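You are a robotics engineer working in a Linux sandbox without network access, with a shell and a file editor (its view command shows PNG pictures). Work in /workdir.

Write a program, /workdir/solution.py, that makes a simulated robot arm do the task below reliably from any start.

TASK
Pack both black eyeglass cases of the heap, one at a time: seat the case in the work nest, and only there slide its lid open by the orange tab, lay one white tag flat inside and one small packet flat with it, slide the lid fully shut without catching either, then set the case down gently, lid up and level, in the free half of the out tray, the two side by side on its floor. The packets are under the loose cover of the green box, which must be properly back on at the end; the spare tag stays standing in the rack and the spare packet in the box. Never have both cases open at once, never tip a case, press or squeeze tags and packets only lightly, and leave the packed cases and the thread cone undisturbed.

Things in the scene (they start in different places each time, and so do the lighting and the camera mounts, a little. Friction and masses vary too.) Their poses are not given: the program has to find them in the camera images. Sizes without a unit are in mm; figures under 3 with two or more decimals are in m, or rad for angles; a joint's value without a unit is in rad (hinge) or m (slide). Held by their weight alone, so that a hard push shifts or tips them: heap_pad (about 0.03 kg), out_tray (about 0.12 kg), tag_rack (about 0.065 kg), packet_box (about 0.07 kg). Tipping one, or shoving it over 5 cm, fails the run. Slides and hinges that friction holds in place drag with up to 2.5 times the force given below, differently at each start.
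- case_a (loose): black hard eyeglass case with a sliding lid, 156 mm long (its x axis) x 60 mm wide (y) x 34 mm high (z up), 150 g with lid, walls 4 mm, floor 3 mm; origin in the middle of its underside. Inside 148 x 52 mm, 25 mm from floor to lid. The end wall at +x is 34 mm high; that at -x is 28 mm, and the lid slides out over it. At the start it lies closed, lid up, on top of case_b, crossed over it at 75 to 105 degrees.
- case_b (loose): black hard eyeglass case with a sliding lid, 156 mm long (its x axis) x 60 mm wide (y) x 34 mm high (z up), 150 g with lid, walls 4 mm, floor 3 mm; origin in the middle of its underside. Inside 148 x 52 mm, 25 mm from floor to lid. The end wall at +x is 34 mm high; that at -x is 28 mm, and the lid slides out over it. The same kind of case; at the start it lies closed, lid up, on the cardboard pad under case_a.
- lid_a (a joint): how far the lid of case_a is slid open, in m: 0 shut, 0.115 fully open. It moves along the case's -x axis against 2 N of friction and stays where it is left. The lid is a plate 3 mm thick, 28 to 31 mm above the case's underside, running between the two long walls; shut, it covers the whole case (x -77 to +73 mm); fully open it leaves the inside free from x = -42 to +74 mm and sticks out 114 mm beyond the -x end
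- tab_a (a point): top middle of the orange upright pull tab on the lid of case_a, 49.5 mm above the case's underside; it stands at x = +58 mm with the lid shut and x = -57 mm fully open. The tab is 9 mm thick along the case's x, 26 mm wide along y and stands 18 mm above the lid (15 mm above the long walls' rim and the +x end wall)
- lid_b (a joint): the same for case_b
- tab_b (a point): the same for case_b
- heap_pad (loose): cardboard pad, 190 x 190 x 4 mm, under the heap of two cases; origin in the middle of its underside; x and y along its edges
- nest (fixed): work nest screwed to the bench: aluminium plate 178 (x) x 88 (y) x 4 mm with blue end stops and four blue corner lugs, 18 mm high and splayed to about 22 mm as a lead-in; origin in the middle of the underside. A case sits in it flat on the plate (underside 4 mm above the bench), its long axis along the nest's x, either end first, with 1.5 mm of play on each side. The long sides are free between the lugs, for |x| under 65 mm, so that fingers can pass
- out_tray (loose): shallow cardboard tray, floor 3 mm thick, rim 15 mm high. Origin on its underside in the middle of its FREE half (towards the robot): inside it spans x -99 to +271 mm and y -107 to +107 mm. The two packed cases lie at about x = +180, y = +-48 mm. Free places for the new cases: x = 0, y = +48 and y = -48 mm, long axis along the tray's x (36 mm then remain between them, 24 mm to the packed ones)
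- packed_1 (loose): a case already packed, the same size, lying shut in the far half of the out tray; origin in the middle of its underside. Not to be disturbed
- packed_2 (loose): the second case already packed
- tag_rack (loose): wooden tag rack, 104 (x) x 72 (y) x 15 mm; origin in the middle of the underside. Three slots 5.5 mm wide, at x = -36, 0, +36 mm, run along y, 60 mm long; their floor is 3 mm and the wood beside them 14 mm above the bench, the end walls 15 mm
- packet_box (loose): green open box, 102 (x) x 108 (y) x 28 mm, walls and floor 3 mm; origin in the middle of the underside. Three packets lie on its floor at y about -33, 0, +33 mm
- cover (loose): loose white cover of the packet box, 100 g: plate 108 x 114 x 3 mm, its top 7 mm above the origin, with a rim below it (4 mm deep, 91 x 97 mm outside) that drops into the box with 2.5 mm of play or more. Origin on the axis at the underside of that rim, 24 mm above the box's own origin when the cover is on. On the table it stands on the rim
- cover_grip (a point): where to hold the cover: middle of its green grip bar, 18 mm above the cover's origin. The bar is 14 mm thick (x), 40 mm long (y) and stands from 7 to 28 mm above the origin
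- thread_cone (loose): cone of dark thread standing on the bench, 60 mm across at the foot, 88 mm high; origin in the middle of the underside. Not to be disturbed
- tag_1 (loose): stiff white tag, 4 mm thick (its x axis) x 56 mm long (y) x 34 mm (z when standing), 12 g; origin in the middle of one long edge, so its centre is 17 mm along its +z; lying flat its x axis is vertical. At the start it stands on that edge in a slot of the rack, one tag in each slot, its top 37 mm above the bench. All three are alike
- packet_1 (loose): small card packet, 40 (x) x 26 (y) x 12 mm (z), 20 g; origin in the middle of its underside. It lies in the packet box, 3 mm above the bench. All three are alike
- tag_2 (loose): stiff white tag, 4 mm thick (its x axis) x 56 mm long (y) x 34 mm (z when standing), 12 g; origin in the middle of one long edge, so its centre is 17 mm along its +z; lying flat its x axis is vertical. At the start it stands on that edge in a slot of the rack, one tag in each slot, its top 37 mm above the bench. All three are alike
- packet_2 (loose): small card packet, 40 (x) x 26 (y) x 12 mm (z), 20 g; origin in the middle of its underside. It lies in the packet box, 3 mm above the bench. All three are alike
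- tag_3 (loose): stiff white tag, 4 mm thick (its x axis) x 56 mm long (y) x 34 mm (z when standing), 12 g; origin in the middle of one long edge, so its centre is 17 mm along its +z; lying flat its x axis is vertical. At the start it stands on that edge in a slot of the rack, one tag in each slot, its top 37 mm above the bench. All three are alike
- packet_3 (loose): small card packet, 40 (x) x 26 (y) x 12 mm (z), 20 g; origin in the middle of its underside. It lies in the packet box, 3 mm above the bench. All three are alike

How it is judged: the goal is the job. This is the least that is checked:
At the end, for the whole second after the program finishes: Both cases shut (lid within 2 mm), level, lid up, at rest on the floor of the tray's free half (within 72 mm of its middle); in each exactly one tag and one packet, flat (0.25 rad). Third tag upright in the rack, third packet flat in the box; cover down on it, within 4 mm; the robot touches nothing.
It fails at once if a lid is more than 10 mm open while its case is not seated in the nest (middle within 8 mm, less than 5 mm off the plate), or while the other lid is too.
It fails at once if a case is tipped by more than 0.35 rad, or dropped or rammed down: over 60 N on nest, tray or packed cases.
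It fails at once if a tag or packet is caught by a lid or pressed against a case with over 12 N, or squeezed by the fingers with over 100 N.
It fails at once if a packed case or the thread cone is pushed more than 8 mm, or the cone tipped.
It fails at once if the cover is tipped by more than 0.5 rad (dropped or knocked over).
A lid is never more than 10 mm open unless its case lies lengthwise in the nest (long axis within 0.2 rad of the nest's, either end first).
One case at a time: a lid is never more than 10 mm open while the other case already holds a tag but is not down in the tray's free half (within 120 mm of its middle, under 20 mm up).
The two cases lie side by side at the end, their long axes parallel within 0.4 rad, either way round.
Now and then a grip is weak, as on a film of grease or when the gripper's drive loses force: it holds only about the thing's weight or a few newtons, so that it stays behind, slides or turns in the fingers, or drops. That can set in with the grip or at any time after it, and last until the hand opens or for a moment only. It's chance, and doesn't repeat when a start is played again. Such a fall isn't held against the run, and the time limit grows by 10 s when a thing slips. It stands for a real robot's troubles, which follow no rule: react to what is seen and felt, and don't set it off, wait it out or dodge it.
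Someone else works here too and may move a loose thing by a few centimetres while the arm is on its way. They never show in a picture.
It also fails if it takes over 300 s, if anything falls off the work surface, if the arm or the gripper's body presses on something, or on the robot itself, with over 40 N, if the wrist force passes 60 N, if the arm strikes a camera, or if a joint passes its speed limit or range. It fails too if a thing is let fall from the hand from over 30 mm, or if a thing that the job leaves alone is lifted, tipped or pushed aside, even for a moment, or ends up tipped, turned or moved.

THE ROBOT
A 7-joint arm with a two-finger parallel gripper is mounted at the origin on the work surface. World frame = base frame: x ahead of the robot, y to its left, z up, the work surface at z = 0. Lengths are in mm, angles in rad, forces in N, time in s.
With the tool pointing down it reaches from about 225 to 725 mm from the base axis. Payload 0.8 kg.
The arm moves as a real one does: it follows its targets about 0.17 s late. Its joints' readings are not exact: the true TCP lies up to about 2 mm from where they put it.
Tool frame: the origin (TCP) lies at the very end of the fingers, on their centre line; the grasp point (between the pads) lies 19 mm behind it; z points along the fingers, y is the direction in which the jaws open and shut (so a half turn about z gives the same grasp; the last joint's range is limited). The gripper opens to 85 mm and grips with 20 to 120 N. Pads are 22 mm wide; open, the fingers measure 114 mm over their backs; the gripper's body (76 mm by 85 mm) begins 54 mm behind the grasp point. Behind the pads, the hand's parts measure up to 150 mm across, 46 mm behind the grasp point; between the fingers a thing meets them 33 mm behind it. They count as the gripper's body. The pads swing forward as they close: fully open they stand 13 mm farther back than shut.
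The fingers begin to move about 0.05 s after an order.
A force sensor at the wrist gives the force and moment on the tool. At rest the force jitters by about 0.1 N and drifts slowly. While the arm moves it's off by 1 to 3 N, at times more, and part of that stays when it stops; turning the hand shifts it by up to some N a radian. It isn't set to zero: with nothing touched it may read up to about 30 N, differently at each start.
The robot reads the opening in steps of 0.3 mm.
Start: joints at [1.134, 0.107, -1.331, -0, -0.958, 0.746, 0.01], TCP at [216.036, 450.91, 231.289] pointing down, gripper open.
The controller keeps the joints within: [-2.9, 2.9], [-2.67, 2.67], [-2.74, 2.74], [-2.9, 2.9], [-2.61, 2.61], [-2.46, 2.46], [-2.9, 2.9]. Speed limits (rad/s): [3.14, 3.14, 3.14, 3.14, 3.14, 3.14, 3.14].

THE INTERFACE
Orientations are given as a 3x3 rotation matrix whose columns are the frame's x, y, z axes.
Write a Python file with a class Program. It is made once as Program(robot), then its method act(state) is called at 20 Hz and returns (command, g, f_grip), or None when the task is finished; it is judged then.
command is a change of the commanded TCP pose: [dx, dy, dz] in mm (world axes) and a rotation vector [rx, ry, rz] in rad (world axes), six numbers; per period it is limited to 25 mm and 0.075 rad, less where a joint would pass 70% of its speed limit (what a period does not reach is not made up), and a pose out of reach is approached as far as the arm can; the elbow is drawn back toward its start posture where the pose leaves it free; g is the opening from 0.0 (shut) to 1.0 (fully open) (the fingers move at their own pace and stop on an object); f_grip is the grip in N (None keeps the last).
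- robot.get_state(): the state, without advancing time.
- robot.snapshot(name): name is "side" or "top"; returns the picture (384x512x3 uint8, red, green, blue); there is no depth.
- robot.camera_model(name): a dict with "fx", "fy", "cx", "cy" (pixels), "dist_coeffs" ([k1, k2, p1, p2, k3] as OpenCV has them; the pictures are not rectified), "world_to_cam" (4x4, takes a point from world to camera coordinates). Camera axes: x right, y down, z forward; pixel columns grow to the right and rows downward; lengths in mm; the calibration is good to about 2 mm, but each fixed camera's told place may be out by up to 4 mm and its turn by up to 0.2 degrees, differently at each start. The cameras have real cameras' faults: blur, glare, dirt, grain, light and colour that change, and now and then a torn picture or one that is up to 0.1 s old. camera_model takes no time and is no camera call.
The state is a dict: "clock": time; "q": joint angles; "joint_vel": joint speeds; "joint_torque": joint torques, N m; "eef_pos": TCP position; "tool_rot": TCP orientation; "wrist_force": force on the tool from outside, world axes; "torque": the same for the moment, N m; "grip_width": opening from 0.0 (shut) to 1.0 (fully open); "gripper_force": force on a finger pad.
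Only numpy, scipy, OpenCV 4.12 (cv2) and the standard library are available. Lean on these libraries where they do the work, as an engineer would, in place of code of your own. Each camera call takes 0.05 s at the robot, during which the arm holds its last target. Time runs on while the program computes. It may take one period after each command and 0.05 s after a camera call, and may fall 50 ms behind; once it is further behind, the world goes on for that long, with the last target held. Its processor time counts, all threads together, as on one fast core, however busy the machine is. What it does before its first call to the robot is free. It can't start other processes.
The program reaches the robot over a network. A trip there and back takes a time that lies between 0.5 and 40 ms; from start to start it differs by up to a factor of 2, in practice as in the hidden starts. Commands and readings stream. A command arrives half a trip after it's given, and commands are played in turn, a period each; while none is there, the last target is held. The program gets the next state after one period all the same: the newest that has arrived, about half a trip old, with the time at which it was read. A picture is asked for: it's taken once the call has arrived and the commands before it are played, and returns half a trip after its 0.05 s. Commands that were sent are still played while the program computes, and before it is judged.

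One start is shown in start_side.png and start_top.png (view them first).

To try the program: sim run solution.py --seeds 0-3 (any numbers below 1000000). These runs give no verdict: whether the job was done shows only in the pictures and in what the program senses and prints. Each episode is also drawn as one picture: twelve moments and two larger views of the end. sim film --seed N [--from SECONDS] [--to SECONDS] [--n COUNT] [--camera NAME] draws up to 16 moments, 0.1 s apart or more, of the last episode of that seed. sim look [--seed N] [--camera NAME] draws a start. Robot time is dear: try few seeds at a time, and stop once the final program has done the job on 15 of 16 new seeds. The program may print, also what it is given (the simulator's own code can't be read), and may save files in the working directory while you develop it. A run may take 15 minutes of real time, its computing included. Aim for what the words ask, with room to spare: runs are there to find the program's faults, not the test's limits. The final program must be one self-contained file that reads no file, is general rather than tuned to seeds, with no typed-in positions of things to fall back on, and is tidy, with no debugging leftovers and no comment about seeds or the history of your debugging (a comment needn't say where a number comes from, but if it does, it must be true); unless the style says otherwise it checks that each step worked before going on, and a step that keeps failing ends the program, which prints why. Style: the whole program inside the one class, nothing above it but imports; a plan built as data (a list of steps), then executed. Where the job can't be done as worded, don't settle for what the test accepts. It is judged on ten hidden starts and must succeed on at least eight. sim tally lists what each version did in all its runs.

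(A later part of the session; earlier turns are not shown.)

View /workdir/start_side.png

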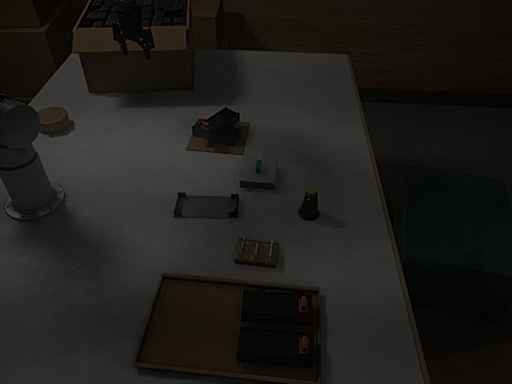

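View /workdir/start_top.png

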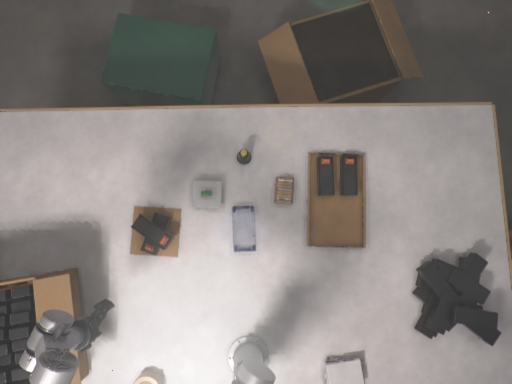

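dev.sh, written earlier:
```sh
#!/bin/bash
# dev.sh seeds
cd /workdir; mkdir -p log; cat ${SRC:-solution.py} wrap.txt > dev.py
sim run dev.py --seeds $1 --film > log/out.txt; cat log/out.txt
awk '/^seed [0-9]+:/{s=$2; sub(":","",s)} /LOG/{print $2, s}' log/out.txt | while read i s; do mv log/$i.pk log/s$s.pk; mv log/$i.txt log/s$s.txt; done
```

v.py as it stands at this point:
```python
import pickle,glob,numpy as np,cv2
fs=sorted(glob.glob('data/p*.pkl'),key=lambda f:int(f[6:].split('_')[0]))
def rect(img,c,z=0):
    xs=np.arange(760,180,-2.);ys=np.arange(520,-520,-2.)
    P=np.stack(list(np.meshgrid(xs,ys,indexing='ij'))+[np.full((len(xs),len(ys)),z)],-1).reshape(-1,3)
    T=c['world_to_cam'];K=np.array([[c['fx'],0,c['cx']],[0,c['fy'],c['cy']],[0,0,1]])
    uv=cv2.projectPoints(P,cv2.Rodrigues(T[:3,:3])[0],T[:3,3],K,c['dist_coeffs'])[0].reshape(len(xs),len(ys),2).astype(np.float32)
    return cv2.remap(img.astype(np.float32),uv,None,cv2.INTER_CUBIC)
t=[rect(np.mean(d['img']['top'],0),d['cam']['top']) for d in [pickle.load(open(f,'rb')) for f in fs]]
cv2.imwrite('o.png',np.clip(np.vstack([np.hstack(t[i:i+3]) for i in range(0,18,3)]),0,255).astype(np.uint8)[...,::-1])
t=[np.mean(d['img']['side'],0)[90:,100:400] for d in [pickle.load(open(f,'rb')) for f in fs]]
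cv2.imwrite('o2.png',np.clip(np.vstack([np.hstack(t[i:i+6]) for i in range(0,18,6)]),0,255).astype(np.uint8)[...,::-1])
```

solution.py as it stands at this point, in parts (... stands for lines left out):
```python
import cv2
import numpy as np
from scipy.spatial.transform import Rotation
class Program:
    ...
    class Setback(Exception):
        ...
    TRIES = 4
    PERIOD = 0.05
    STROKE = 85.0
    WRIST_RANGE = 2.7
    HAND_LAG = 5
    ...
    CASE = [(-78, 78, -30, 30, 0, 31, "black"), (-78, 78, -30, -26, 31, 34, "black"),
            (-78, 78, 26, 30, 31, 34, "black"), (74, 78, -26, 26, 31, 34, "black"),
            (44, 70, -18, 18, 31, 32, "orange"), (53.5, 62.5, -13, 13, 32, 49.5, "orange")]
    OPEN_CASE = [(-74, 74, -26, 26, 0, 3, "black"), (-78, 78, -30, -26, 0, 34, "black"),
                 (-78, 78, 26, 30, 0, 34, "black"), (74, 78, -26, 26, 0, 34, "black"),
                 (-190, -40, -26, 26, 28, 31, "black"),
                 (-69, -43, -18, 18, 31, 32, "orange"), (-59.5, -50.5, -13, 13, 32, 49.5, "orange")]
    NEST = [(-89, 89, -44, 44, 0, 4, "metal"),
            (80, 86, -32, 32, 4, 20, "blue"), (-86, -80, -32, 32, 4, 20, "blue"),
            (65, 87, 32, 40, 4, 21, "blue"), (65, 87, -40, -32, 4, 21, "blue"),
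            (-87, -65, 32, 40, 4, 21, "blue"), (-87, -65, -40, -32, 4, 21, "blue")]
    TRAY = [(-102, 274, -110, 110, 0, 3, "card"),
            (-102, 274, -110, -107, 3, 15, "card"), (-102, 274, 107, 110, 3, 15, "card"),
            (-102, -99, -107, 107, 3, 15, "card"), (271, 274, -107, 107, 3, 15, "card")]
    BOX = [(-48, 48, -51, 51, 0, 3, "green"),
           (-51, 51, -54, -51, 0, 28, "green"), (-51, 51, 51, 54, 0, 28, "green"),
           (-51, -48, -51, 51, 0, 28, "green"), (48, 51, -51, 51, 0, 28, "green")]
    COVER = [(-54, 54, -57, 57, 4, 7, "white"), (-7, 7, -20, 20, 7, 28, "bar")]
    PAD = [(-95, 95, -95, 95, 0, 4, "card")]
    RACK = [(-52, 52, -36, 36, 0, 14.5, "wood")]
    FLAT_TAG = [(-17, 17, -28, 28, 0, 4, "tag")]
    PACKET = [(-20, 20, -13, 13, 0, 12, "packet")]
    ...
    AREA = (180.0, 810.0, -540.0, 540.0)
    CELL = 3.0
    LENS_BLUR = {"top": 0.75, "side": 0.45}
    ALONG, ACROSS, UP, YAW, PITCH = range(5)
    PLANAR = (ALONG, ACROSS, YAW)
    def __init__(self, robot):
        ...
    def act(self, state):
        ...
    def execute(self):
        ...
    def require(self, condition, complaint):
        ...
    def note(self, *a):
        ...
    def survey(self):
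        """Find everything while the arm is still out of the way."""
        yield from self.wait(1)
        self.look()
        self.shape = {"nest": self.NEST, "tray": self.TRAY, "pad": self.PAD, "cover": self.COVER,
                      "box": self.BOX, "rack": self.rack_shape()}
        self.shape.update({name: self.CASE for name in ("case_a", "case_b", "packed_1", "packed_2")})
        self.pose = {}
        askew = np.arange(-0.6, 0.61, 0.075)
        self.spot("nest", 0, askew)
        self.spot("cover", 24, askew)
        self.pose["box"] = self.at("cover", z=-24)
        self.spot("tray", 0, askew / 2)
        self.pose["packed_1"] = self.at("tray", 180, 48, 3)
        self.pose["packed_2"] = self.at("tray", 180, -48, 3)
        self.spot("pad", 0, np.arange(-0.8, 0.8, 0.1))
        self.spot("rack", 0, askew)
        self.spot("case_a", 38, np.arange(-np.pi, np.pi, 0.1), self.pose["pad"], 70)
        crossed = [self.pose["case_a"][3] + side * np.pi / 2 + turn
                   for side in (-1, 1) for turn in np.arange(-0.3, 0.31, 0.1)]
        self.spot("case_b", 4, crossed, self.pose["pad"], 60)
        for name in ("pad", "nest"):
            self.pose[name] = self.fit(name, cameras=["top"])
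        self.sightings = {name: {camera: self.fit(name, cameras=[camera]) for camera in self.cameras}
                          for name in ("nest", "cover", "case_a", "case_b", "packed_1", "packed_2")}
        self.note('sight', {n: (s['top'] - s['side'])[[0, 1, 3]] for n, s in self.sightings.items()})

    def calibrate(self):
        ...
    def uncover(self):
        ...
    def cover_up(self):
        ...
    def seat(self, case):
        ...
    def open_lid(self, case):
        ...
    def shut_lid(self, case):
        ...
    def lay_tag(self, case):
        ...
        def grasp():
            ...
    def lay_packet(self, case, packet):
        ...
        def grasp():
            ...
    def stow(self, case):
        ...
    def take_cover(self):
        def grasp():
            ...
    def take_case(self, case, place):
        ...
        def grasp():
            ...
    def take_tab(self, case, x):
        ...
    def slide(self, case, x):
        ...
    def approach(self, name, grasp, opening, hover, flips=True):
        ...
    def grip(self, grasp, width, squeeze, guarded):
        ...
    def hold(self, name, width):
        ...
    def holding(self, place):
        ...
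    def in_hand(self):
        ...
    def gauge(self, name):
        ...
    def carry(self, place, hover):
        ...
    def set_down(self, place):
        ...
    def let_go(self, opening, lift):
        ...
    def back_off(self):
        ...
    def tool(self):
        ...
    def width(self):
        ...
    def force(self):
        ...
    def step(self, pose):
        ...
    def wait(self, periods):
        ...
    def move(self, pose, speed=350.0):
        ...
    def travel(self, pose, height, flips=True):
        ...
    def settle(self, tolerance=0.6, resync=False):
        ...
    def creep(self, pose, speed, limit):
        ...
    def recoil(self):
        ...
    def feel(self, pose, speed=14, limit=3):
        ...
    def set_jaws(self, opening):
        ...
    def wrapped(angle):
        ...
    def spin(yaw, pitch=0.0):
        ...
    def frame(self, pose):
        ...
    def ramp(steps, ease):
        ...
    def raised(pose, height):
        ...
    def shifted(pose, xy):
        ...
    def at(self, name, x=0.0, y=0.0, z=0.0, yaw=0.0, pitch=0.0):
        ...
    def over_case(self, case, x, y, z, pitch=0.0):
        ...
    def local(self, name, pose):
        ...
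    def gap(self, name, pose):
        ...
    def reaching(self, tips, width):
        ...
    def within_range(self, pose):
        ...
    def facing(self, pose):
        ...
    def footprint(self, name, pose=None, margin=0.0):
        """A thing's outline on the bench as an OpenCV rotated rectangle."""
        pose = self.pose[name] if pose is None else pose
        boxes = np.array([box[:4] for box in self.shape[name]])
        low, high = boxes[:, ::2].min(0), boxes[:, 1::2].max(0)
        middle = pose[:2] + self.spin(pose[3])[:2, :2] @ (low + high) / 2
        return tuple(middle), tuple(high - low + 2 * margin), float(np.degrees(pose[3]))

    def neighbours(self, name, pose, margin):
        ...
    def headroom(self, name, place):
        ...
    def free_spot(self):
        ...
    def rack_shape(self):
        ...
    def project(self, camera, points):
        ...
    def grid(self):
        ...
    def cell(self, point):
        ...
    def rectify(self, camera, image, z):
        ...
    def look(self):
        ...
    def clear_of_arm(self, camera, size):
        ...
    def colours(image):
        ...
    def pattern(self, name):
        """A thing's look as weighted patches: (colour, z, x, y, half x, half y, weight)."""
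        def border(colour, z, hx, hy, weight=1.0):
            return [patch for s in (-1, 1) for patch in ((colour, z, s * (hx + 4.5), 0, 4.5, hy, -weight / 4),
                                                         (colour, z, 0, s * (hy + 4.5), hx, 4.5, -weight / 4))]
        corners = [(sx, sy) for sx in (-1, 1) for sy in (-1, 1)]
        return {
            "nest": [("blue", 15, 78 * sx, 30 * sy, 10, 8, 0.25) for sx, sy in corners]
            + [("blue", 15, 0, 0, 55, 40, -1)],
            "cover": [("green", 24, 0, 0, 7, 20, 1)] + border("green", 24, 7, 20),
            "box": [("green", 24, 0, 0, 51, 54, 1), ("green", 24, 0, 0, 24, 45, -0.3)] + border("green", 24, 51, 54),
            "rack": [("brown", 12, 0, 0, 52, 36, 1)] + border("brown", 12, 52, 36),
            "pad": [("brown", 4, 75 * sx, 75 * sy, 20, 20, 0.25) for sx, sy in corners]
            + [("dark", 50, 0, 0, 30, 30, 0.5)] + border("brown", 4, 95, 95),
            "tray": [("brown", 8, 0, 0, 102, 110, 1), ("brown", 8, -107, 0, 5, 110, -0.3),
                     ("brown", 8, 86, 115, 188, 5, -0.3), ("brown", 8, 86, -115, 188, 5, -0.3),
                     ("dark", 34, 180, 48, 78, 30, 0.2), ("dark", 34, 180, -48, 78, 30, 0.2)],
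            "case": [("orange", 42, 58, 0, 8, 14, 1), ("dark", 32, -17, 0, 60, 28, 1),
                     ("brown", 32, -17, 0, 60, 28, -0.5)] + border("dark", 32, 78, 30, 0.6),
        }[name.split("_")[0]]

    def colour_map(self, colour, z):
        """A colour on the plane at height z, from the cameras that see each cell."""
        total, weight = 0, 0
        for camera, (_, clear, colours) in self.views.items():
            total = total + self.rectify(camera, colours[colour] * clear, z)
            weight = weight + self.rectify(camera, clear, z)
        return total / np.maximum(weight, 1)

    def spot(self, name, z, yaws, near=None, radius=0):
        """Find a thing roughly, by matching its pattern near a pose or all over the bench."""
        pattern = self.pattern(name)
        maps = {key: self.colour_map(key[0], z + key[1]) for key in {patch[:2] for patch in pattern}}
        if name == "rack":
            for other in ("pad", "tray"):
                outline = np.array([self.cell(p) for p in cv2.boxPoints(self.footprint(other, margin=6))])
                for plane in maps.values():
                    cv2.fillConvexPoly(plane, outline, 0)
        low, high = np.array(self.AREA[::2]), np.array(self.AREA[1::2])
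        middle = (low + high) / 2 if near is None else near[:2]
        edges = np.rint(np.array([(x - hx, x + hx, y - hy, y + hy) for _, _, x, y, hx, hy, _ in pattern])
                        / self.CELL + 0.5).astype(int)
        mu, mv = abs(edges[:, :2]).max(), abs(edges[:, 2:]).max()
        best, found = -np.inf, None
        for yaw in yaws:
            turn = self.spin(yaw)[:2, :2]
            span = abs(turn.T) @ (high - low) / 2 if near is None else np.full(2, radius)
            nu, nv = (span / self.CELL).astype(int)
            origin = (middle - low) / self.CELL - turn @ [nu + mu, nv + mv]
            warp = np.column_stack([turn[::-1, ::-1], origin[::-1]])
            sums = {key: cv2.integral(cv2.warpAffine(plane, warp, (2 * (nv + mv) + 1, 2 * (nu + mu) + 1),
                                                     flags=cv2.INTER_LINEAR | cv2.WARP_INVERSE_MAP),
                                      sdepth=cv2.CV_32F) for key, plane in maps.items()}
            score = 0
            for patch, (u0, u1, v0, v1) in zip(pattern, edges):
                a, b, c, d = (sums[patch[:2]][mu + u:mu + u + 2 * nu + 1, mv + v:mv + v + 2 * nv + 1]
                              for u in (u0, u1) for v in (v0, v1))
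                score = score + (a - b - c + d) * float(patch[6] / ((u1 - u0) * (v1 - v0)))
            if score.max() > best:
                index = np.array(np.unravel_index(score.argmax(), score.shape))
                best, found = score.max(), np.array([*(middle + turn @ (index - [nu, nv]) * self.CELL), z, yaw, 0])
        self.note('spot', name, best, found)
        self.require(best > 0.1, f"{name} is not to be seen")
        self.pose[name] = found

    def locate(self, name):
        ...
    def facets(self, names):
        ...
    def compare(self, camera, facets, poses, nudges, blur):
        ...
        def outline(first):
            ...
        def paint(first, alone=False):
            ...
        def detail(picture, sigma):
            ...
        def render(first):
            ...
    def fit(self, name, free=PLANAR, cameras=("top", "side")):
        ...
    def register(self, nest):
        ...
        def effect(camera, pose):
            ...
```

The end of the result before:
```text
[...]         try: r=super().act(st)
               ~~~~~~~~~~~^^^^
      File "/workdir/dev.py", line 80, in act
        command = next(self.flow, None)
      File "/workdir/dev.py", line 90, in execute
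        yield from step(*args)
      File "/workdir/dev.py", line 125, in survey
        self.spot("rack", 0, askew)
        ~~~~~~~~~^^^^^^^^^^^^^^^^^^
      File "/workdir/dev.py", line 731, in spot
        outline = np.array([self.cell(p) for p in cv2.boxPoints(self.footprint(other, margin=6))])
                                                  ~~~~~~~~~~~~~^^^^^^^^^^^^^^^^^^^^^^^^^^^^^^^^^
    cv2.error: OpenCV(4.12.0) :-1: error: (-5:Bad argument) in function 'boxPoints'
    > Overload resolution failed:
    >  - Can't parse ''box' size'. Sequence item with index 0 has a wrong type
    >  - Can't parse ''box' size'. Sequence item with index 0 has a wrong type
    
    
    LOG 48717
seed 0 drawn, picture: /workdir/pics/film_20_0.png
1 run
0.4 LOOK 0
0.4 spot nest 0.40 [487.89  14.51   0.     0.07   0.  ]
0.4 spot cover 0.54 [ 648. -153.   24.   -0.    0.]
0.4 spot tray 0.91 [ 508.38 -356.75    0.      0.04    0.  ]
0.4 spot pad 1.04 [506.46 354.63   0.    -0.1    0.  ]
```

```bash
cd /workdir; sed -i 's/return tuple(middle), tuple(high - low + 2 \* margin), float/return middle.tolist(), (high - low + 2.0 * margin).tolist(), float/' solution.py; cat > mock.py <<'E'
import pickle,glob,numpy as np,time,sys
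from solution import Program
np.set_printoptions(precision=2,suppress=True,linewidth=200)
fs=sorted(glob.glob('data/p*.pkl'),key=lambda f:int(f[6:].split('_')[0]))
class R:
    def __init__(s,d): s.d=d;s.i=0
    def get_state(s): return s.d['st']
    def camera_model(s,n): return s.d['cam'][n]
    def snapshot(s,n): s.i+=1;return s.d['img'][n][s.i%3]
D=[]
for f in fs:
    p=Program(R(pickle.load(open(f,'rb'))));t=time.process_time()
    list(p.survey());t=time.process_time()-t
    p.register(p.pose['nest'])
    N=("nest", "cover", "case_a", "case_b", "packed_1", "packed_2", "rack", "tray")
    for n in N:p.pose[n]=p.fit(n)
    d=np.array([p.fit(n,cameras=['top'])-p.fit(n,cameras=['side']) for n in N]);D.append(d)
    print(f[5:8],'%.1f'%t,np.array(p.free_spot()),d[:,0],d[:,1],p.local('tray',p.pose['packed_1'])[:2],p.local('tray',p.pose['packed_2'])[:2])
D=np.array(D)*[1,1,1,57,1];print(D.mean(0).T,D.std(0).T)
E
OMP_NUM_THREADS=1 python3 mock.py
```

```text
p0_ 2.0 [ 306. -165.] [-2.13 -1.04  0.68 -0.25  0.42  1.08 -0.42 -1.32] [ 0.73  0.67 -1.08  0.05 -1.14  0.24 -1.07  1.73] [179.24  50.92] [176.43 -43.23]
p1_ 2.1 [300. 183.] [-0.99 -0.26  0.95 -0.51 -3.63  0.58  1.12  0.14] [  2.15  -0.2   -0.2    1.52 -17.55  -0.39  -1.05   3.02] [177.13  26.97] [178.01 -48.08]
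p2_ 2.1 [306. 177.] [-1.99 -0.69  0.95 -0.19 -0.52  0.69  0.16 -1.78] [-0.02  0.26  0.35 -0.39 -0.46  0.17 -2.07 -1.64] [180.19  46.83] [179.27 -46.9 ]
p3_ 2.1 [ 294. -165.] [-2.56  0.29  0.39 -1.24 -0.    1.7  -0.39 -3.07] [-0.83  1.02 -0.44  0.04  2.18 -0.78  0.14  2.95] [181.13  51.97] [182.95 -45.22]
p4_ 2.0 [303. 174.] [-0.21 -0.29  0.77 -0.06 -0.29  0.73  0.15 -0.98] [ 2.01 -2.47 -0.03  0.38 -0.67 16.46 -0.42  4.19] [180.75  47.82] [181.53 -61.25]
p5_ 1.8 [ 294. -189.] [-0.66 -0.29  0.68 -0.96  1.19  0.49 -0.24 -0.1 ] [-2.36  1.33 -0.3   0.56  1.21 -2.8  -1.63  1.95] [179.48  51.26] [177.9  -42.58]
p6_ 1.5 [300. 186.] [-0.6   0.23 -0.06  0.85  0.43  0.38  0.01  1.39] [ 1.24 -0.68 -0.25 -0.82 -0.91  0.1  -0.98  2.73] [177.05  53.58] [176.38 -47.97]
p7_ 1.2 [ 294. -168.] [-1.25 -0.26 -0.13 -0.13  0.14 -0.02 -0.79 -1.84] [-0.06  0.84 -0.26  0.01  1.15 -2.88 -3.26 -0.45] [185.2   47.41] [180.26 -47.35]
p8_ 1.5 [ 300. -189.] [ -0.14  -0.66   0.27  -0.25 -15.96   0.83   1.01  -0.09] [ 0.61 -1.11  1.91 -1.19  3.88  0.58 -0.39 -3.29] [180.36  28.38] [176.38 -57.23]
p9_ 1.3 [315. 153.] [-1.45 -0.42  1.66 -1.07  0.26  2.12  0.55 -0.02] [ 1.89  0.29 -0.38  0.15 -1.15 -0.79 -1.41  0.69] [180.47  49.82] [182.53 -41.55]
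p10 2.0 [303. 174.] [-1.53  0.43  0.33 -0.53  0.88  0.13  0.47 -1.67] [-0.77 -2.74  0.62  0.77 -5.41 -3.84 -4.8   0.11] [180.11  49.08] [180.89 -46.61]
p11 2.1 [291. 156.] [-0.06 -0.29 -0.02 -0.58 -0.24  0.   -0.73 -0.67] [-0.54 -0.08  0.29  0.09  0.17  0.45 -1.01  1.62] [178.25  53.75] [176.89 -44.28]
p12 1.9 [ 306. -162.] [-0.63 -0.29  0.35 -0.29  1.07  0.24  1.14 -0.52] [ 2.79  1.19 -0.39 -0.06 -0.56 -1.11 -0.58  0.99] [182.42  45.91] [182.81 -43.31]
p13 2.1 [ 300. -198.] [-0.6  -0.83  1.32 -0.59 -0.05  0.79  0.45  0.66] [-0.36  1.48 -0.37  0.03  0.05 -2.45 -1.65 -2.56] [177.4   54.98] [181.4  -40.92]
p14 2.2 [ 291. -186.] [ -0.14   3.67   0.44  -0.42   8.23 -13.14   4.45   3.38] [  7.28   3.79   0.82   0.53 -20.03 -20.67   6.5    8.94] [182.53  24.37] [180.08 -70.95]
p15 1.9 [303. 168.] [-1.3  -0.41  0.92 -0.77  0.71  1.52 -1.31 -1.6 ] [ 1.78 -3.81  0.23 -1.   -0.19 -0.31 -0.55  1.67] [177.58  48.61] [181.06 -47.91]
p16 1.4 [ 297. -174.] [-0.72 -0.63  0.5  -0.35  0.98  0.55  0.6  -0.55] [ 1.08  0.91 -0.84  0.03 -0.71 -5.18 -1.22 -0.24] [178.33  45.64] [178.8  -48.97]
p17 1.9 [ 297. -147.] [-0.93 -0.93  1.75  0.01  0.23  0.08 -0.31 -1.51] [ 2.06  0.35 -0.83 -0.14 -1.    0.14 -2.59 -1.97] [181.54  44.27] [180.07 -48.59]
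[[-0.99 -0.15  0.65 -0.41 -0.34 -0.07  0.33 -0.56]
 [ 1.04  0.06 -0.06  0.03 -2.29 -1.28 -1.    1.14]
 [ 0.    0.    0.    0.    0.    0.    0.    0.  ]
 [-0.11  0.25 -0.08 -0.09  0.22  0.27 -0.16  0.07]
 [ 0.    0.    0.    0.    0.    0.    0.    0.  ]] [[0.71 1.   0.53 0.45 4.34 3.22 1.2  1.4 ]
 [2.   1.71 0.68 0.62 6.11 6.39 2.15 2.76]
 [0.   0.   0.   0.   0.   0.   0.   0.  ]
 [0.37 1.01 0.63 1.05 0.98 0.94 0.31 0.4 ]
 [0.   0.   0.   0.   0.   0.   0.   0.  ]]
```

```bash
cd /workdir; cat > draw.py <<'E'
import numpy as np,cv2
def draw(p,cam,centre,r=150,size=450,names=None,over=True,img=None):
    u=p.project(cam,np.array(centre[:3],float));rp=int(abs(p.project(cam,np.array(centre[:3],float)+([r,0,0] if cam=='side' else [0,r,0]))-u).max());u=u.astype(int);Z=size/(2*rp)
    im=cv2.getRectSubPix(np.float32(p.views[cam][0]),(2*rp,2*rp),(u[0]-.5,u[1]-.5));im=(np.clip(cv2.resize(im,(size,size),interpolation=cv2.INTER_CUBIC),0,1.35)**.6*210).astype(np.uint8)
    if over:
        m=cv2.resize(cv2.getRectSubPix(np.float32(p.views[cam][1]),(2*rp,2*rp),(u[0]-.5,u[1]-.5)),(size,size))<.5
        cv2.drawContours(im,cv2.findContours(np.uint8(m),cv2.RETR_LIST,cv2.CHAIN_APPROX_SIMPLE)[0],-1,(255,0,255))
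        for n in names or p.pose:
            P=p.pose[n]
            for x0,x1,y0,y1,z0,z1,_ in p.shape[n]:
                q=(p.project(cam,np.array([[x0,y0,z1],[x1,y0,z1],[x1,y1,z1],[x0,y1,z1]])@p.spin(*P[3:]).T+P[:3])-u+rp+.5)*Z-.5
                cv2.polylines(im,[np.rint(q).astype(np.int32)],True,(0,255,0))
    return im
def sheet(T,n,f='o.png'):
    T=T+[T[0]*0]*(-len(T)%n);cv2.imwrite(f,np.vstack([np.hstack(T[i:i+n]) for i in range(0,len(T),n)])[...,::-1])
E
cat > m2.py <<'E'
exec(open('mock.py').read().split('D=[]')[0])
from draw import *
T=[]
for i in(1,8,14,4):
    p=Program(R(pickle.load(open(fs[i],'rb'))));list(p.survey())
    for c in('top','side'):T.append(draw(p,c,p.at('tray',86),230))
sheet(T,4)
E
python3 m2.py
```

View /workdir/o.png

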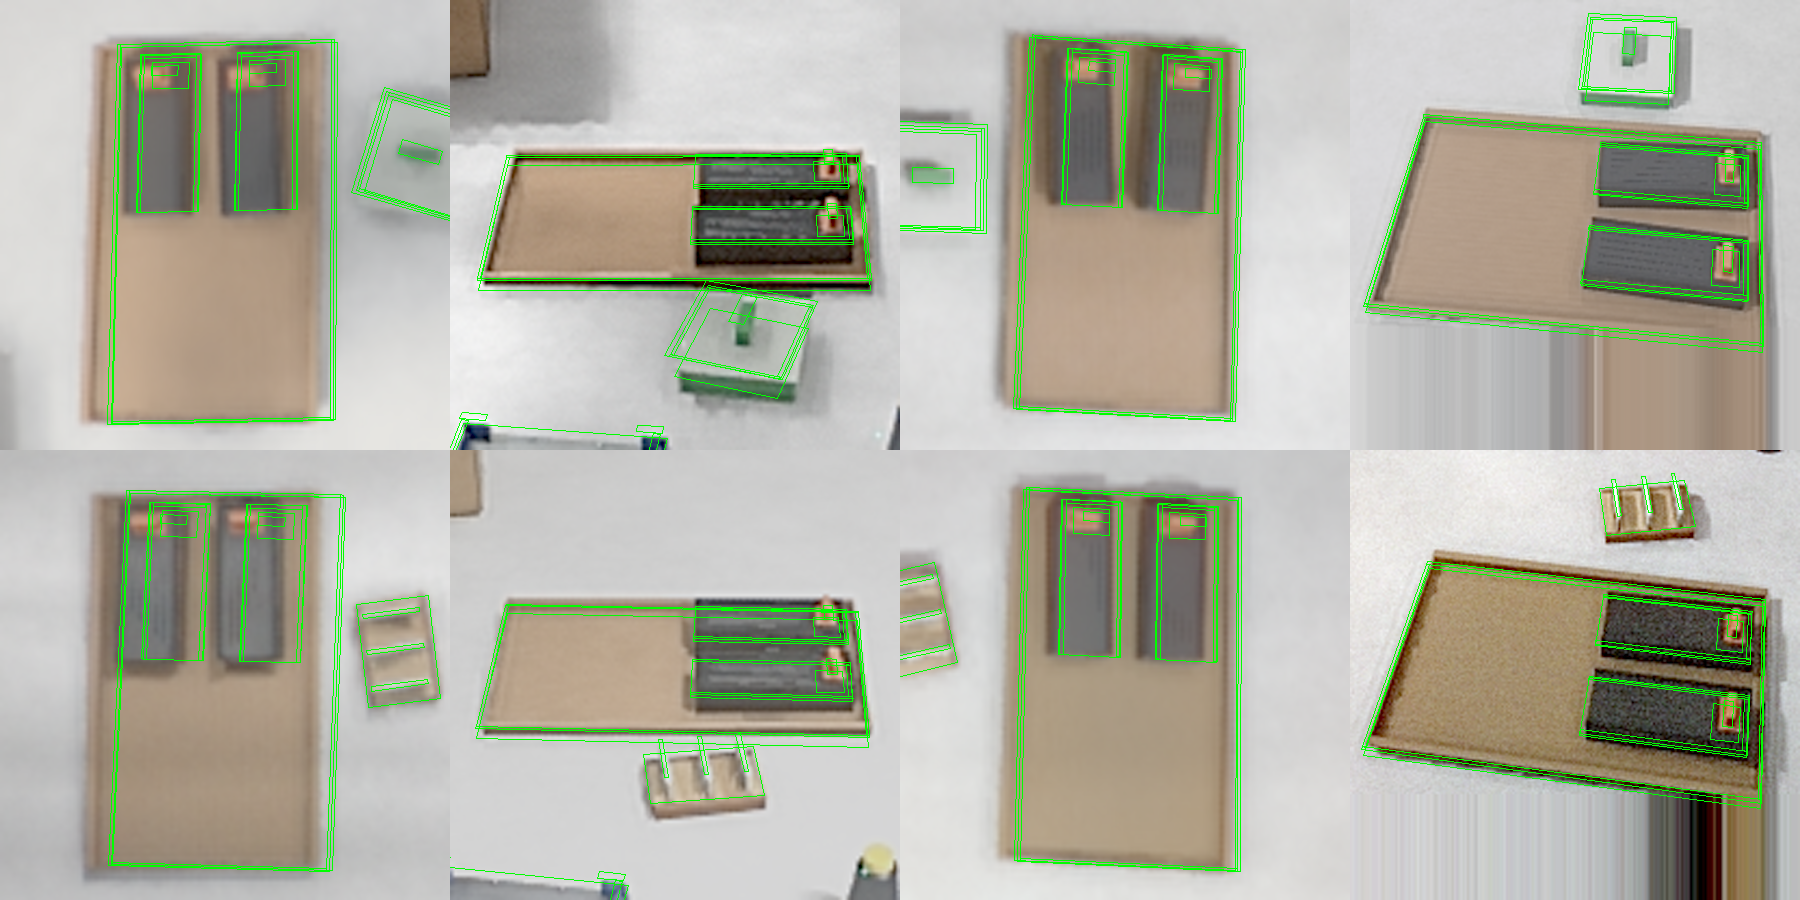

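```bash
cd /workdir; python3 - <<'E'
s=open('solution.py').read()
s=s.replace('''            total = total + self.rectify(camera, colours[colour] * clear, z)
            weight = weight + self.rectify(camera, clear, z)
        return total / np.maximum(weight, 1)''','''            trust = clear * self.TRUST[camera]
            total = total + self.rectify(camera, colours[colour] * trust, z)
            weight = weight + self.rectify(camera, trust, z)
        return total / np.maximum(weight, 1)''')
s=s.replace('''    ALONG,''','''    TRUST = {"top": 4.0, "side": 1.0}
    ALONG,''',1)
s=s.replace('''[("brown", 8, 0, 0, 102, 110, 1), ("brown", 8, -107, 0, 5, 110, -0.3),
                     ("brown", 8, 86, 115, 188, 5, -0.3), ("brown", 8, 86, -115, 188, 5, -0.3),
                     ("dark", 34, 180, 48, 78, 30, 0.2), ("dark", 34, 180, -48, 78, 30, 0.2)],''','''[("brown", 8, 0, 0, 102, 110, 0.6), ("brown", 8, -96, 0, 6, 110, 0.2),
                     ("brown", 8, -108, 0, 6, 110, -0.2)]
            + [patch for s in (-1, 1) for patch in (("brown", 8, 86, 104 * s, 188, 6, 0.2),
                                                    ("brown", 8, 86, 116 * s, 188, 6, -0.2),
                                                    ("dark", 34, 180, 48 * s, 78, 30, 0.2))],''')
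s=s.replace('''        self.pose["packed_1"] = self.at("tray", 180, 48, 3)
        self.pose["packed_2"] = self.at("tray", 180, -48, 3)
''','''        for name, y in (("packed_1", 48), ("packed_2", -48)):
            yaws = self.pose["tray"][3] + np.add.outer([0, np.pi], np.arange(-0.1, 0.11, 0.05)).ravel()
            self.spot(name, 3, yaws, self.at("tray", 180, y), 18)
''').replace('}[name.split("_")[0]]','}["case" if name.startswith(("case", "packed")) else name]').replace("askew / 2)","askew / 2.5)")
open('solution.py','w').write(s)
s=open('mock.py').read().replace("    p.register","    P0={k:v.copy() for k,v in p.pose.items()}\n    p.register").replace("p.local('tray',p.pose['packed_2'])[:2])","p.local('tray',p.pose['packed_2'])[:2],np.array([(P0[n]-p.pose[n])[3] for n in('cover','rack')]))")
open('mock.py','w').write(s)
E
OMP_NUM_THREADS=1 python3 mock.py
```

```text
p0_ 2.1 [ 306. -186.] [-0.39 -0.97 -4.85  2.26  0.13  0.48  0.33  0.94] [-0.85 -0.84 30.93  2.67 -0.26  1.27 -6.34 -4.17] [180.61  45.94] [177.72 -48.75] [ 0.01 -0.01]
p1_ 1.4 [300. 183.] [-1.   -0.99  0.99 -0.46  0.12  0.05  0.68  0.16] [ 2.18 -0.4   1.55  3.08  0.81 -1.33 -0.07  1.95] [178.16  46.24] [177.8  -48.58] [-0.   -0.05]
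p2_ 1.3 [306. 177.] [-1.8  -0.57  0.99 -0.04 -0.18  0.95  0.34 -1.52] [-0.04  0.33  0.26 -0.49 -0.47  0.21 -2.06 -1.74] [180.16  46.7 ] [179.03 -46.79] [-0.01 -0.  ]
p3_ 1.4 [ 294. -165.] [-2.64  0.28  0.36 -1.25 -0.23  1.1  -0.53 -3.22] [-0.85  1.04 -0.39  0.04  2.4  -0.95  0.1   2.73] [181.29  51.6 ] [183.12 -45.29] [ 0.06 -0.06]
p4_ 1.3 [303. 174.] [-0.34 -0.14  0.68 -0.02 -0.56  0.24 -0.08 -1.  ] [ 2.14 -2.1   0.21  0.39 -0.56  0.57 -0.23  4.36] [180.75  47.63] [181.   -45.91] [ 0.   -0.02]
p5_ 1.4 [ 294. -189.] [-0.48 -0.42  0.64 -1.01  1.37  0.68 -0.13  0.1 ] [-2.48  1.3  -0.23  0.55  0.67 -3.05 -1.16  1.69] [179.32  51.04] [177.88 -42.86] [-0.09 -0.  ]
p6_ 1.4 [300. 186.] [-0.88 -0.2  -0.56 -0.45  0.47  0.34 -0.17  1.34] [ 1.34 -0.19 -0.11 -0.87 -0.81  0.06 -0.91  2.61] [177.04  53.23] [176.23 -48.22] [-0.13  0.04]
p7_ 1.7 [ 294. -168.] [-1.17 -0.25 -0.21 -0.15 -0.15  0.25 -0.88 -1.72] [-0.11  0.65 -0.22 -0.05  0.86 -3.07 -3.46 -0.67] [184.48  47.67] [180.29 -47.77] [ 0.04 -0.03]
p8_ 1.6 [ 300. -189.] [-0.29 -0.75  0.23 -0.14  0.34  0.35  0.84 -0.2 ] [ 0.27 -0.8   1.74 -1.49 -0.31  0.2  -0.69 -1.38] [179.47  46.81] [176.56 -51.28] [0.02 0.  ]
p9_ 1.6 [315. 153.] [-1.23 -0.2   1.57 -1.    0.58  2.05  0.7  -0.01] [ 1.96  0.36 -0.22  0.26 -1.33 -0.58 -1.41  0.85] [180.88  49.65] [182.3  -42.11] [0.11 0.01]
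p10 1.5 [303. 174.] [-0.91 -0.34  0.46  0.02  0.29 -0.2   0.4  -0.03] [ 1.26 -0.87  0.09  0.99 -1.66  0.38 -1.92 -2.94] [181.07  44.04] [181.21 -51.46] [0.1  0.01]
p11 1.7 [291. 153.] [ 0.03 -0.24  0.09 -0.49 -0.44 -0.08 -0.84 -0.71] [-0.36 -0.51  0.28 -0.07  0.54  0.74 -0.75  2.06] [178.51  53.57] [177.12 -44.75] [-0.04  0.02]
p12 1.4 [ 303. -162.] [-0.47 -0.19  0.34 -0.45  1.01  0.73  1.5  -0.15] [ 3.08  1.39 -0.46  0.   -0.21 -0.93 -0.47  1.12] [182.24  46.14] [182.84 -43.03] [0.14 0.04]
p13 1.4 [ 300. -198.] [-0.61 -0.73  1.4  -0.71  0.04  0.88  0.46  0.39] [ 0.01  1.68 -0.31  0.01  0.8  -1.76 -1.16 -2.02] [177.1   54.46] [181.46 -40.74] [-0.06 -0.01]
p14 1.7 [ 291. -186.] [-0.86  0.7   0.24 -0.64 -0.8   0.12  0.92 -1.61] [ 0.39  0.74  1.01 -0.08 -1.32 -3.73 -3.42 -3.97] [181.19  49.9 ] [183.52 -47.46] [-0.07 -0.04]
p15 1.7 [303. 168.] [-1.34 -0.45  0.9  -0.79  0.79  1.44 -1.29 -1.55] [ 1.93 -3.66  0.48 -0.65 -0.21 -0.28 -0.54  1.68] [177.33  48.89] [180.97 -47.88] [0.04 0.02]
p16 1.4 [ 297. -204.] [-0.61 -0.95  0.43 -0.48  1.08  0.49  0.64 -0.48] [ 1.05  1.15 -0.68  0.11 -0.65 -5.12 -1.13 -0.42] [178.11  45.85] [178.9  -48.85] [-0.1  0. ]
p17 1.5 [ 297. -147.] [-0.93 -1.04  1.82  0.39  0.36  0.1  -0.09 -1.48] [ 2.04  0.45 -0.77  0.23 -1.17 -0.04 -3.14 -2.24] [181.49  44.28] [180.06 -48.54] [-0.   -0.03]
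[[-0.88 -0.41  0.31 -0.3   0.23  0.55  0.15 -0.6 ]
 [ 0.72 -0.01  1.84  0.26 -0.16 -0.97 -1.6  -0.03]
 [ 0.    0.    0.    0.    0.    0.    0.    0.  ]
 [-0.14  0.18 -0.23 -0.11  0.26  0.26 -0.12  0.11]
 [ 0.    0.    0.    0.    0.    0.    0.    0.  ]] [[0.6  0.45 1.38 0.74 0.57 0.55 0.7  1.08]
 [1.37 1.3  7.09 1.07 0.99 1.7  1.57 2.42]
 [0.   0.   0.   0.   0.   0.   0.   0.  ]
 [0.36 0.9  0.6  1.08 1.04 0.94 0.33 0.42]
 [0.   0.   0.   0.   0.   0.   0.   0.  ]]
```

```bash
cd /workdir; python3 - <<'E'
s=open('solution.py').read()
s=s.replace('''    TRUST = {"top": 4.0, "side": 1.0}
''','')
s=s.replace("def colour_map(self, colour, z):","def colour_map(self, colour, z, lead):").replace("clear * self.TRUST[camera]","clear * (4 if camera == lead else 1)")
s=s.replace("near=None, radius=0):","near=None, radius=0, lead=None):").replace("z + key[1])","z + key[1], lead)")
s=s.replace('askew / 2.5)','askew / 2.5, lead="top")').replace('self.at("tray", 180, y), 18)','self.at("tray", 180, y), 18, "top")').replace('self.spot("cover", 24, askew)','self.spot("cover", 24, askew, lead="top")')
open('solution.py','w').write(s)
E
./dev.sh 0; cat log/s0.txt
```

```text
seed 0: ran (58.43 s, 1.68 s of it while the program computed)
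  peaks (forces smoothed over 0.04 s; joint_speed as a share of its limit): {'wrist_N': 16.31, 'joint_speed': 0.67}
  printed:
    40 s, seat case_a: the case is not down in the nest
    44 s, seat case_a: the fingers landed on something
    47 s, seat case_a: the fingers landed on something
    56 s, seat case_a: the case is not down in the nest
    Stopped: seat case_a failed 4 times.
    LOG 48717
seed 0 drawn, picture: /workdir/pics/film_21_0.png
1 run
0.4 LOOK 0
0.4 spot nest 0.40 [487.89  14.51   0.     0.07   0.  ]
0.4 spot cover 0.59 [ 648. -153.   24.   -0.    0.]
0.4 spot tray 1.18 [ 511.17 -338.67    0.      0.03    0.  ]
0.4 spot packed_1 1.79 [ 689.53 -291.29    3.     -0.02    0.  ]
0.4 spot packed_2 1.82 [ 689.71 -387.33    3.      0.03    0.  ]
0.4 spot pad 1.04 [506.46 354.63   0.    -0.1    0.  ]
0.4 spot rack 0.43 [643.97 162.56   0.    -0.15   0.  ]
0.4 spot case_a 1.34 [519.76 352.83  38.    -1.24   0.  ]
0.4 spot case_b 1.41 [515.39 355.79   4.    -3.01   0.  ]
0.4 sight {'nest': array([2.5 , 2.24, 0.  ]), 'cover': array([ 3.56,  2.61, -0.01]), 'case_a': array([5.48, 0.25, 0.02]), 'case_b': array([ 4.84,  1.44, -0.01]), 'packed_1': array([5.39, 1.54, 0.  ]), 'packed_2': array([5.22, 1.55, 0.  ])}
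4.8 unsettled [ 3.08  4.94 10.18  0.   -0.02]
15.0 touch -72.58 64.35 19.20 -20.57 spans 136.92 39.76 bench 0.24
15.0 register [-2.37 -1.04  0.14 -0.    0.   -0.    0.46  1.2   0.64 -0.   -0.   -0.  ] [ 2.2  -0.58  1.07 -0.82 -0.74  1.   -0.05 -0.21 -0.73  0.26 -0.57  0.25 -0.07  0.01]
15.0 nest [1.06 0.39 0.   0.   0.  ] {'nest': array([486.61,  16.29,   0.  ,   0.05,   0.  ]), 'cover': array([ 645.36, -153.94,   24.  ,   -0.01,    0.  ]), 'box': array([ 643.93, -153.91,    0.  ,   -0.  ,    0.  ]), 'tray': array([ 508.75, -344.47,    0.  ,    0.03,    0.  ]), 'packed_1': array([ 686.9 , -293.91,    3.  ,   -0.03,    0.  ]), 'packed_2': array([ 687.  , -388.12,    3.  ,    0.04,    0.  ]), 'pad': array([504.79, 353.14,   0.  ,  -0.1 ,   0.  ]), 'rack': array([643.97, 161.11,   0.  ,  -0.14,   0.  ]), 'case_a': array([521.59, 354.32,  38.  ,  -1.26,   0.  ]), 'case_b': array([513.98, 358.87,   4.  ,  -3.01,   0.  ])}
18.4 LOOK 1
18.4 spot cover 0.57 [ 645.33 -156.94   24.     -0.01    0.  ]
18.4 locate cover [ 0.36 -0.12  0.   -0.    0.  ] 0.83
18.4 approach cover [ 0.36 -0.12  0.   -0.    0.  ]
20.3 grip 12.86 42.26 [ 0.35 -0.16  0.43 -0.    0.  ]
26.2 LOOK 2
26.2 spot cover 0.51 [ 302.93 -168.17    0.     -0.01    0.  ]
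26.2 locate cover [ 0.38 -0.25  0.    0.01  0.  ] 0.68
26.2 spot box 0.28 [ 645.23 -171.94    0.     -0.01    0.  ]
26.2 locate box [  0.97 -14.53   0.    -0.     0.  ] 0.18
30.2 LOOK 3
30.2 spot case_a 1.31 [521.59 354.32  38.    -1.26   0.  ]
30.2 locate case_a [-0.15  1.8   0.   -0.01  0.  ] 0.62
30.2 approach case_a [-0.15  1.8   0.   -0.01  0.  ]
32.2 grip 58.57 58.04 [ 0.93  0.71  0.78 -0.    0.  ]
35.7 LOOK 4
35.7 gauge [ 1.49 -0.    0.    0.    0.  ] [-0.19  7.8  -5.64  0.02  0.03]
39.7 LOOK 5
39.7 spot case_a 1.26 [489.36  -8.1    4.     0.28   0.  ]
39.7 locate case_a [  4.76 -15.06   0.     0.15   0.  ] 0.18
39.7 seated 0.64 [  3.98 -15.41   4.     0.15   0.  ]
39.7 FAIL the case is not down in the nest
42.4 LOOK 6
42.4 spot case_a 1.13 [489.93  -8.74   4.     0.28   0.  ]
42.4 locate case_a [-0.33 -0.46  0.    0.1   0.  ] 0.15
42.4 approach case_a [-0.33 -0.46  0.    0.1   0.  ]
43.6 FAIL the fingers landed on something
45.8 LOOK 7
45.8 spot case_a 1.17 [489.85  -9.22   4.     0.3    0.  ]
45.8 locate case_a [-1.68  4.11  0.   -0.01  0.  ] 0.19
45.8 approach case_a [-1.68  4.11  0.   -0.01  0.  ]
47.0 FAIL the fingers landed on something
49.2 LOOK 8
49.2 spot case_a 1.20 [488.95  -7.97   4.     0.29   0.  ]
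49.2 locate case_a [-1.56  5.32  0.   -0.05  0.  ] 0.21
49.2 approach case_a [-1.56  5.32  0.   -0.05  0.  ]
51.4 grip 62.68 50.97 [ 0.49  4.79  2.24 -0.   -0.  ]
53.1 LOOK 9
53.1 gauge [ 4.69 -0.    0.    0.    0.  ] [ 1.62  0.45 -1.07 -0.21 -0.  ]
55.7 LOOK 10
55.7 spot case_a 1.51 [482.41   3.04   4.     0.2    0.  ]
55.7 locate case_a [-6.21  7.72  0.    0.03  0.  ] 0.23
55.7 seated 19.88 [-5.47  8.14  4.    0.03  0.  ]
55.7 FAIL the case is not down in the nest
```

```bash
cd /workdir; cat >> draw.py <<'E'
import pickle
np.set_printoptions(precision=2,suppress=True,linewidth=200)
_c={}
def load(seed,i):
    from solution import Program
    import copy
    if seed not in _c:_c[seed]=pickle.load(open(f'log/s{seed}.pk','rb'))
    k=_c[seed][1][i];p=Program.__new__(Program);p.__dict__.update(copy.deepcopy(k['at']));p.state=k['state']
    p.views={c:(np.float32(im),np.float32(k['clear'][c]),p.colours(np.float32(im))) for c,im in k['img'].items()}
    return p
if __name__=='__main__':
    import sys
    T=[]
    for a in sys.argv[1:]:
        s,i,n,*o=a.split(':');p=load(s,int(i))
        for c in('top','side'):T.append(draw(p,c,(p.pose[n] if n!='tool' else p.tool()*[1,1,0,1,1])+[0,0,20,0,0],int(o[1]) if len(o)>1 else 130,over=not o or o[0]=='1'))
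    sheet(T,4)
E
python3 draw.py 0:2:box:0 0:3:case_a 0:4:nest:0 0:5:nest 0:5:nest:0 0:1:box
```

View /workdir/o.png

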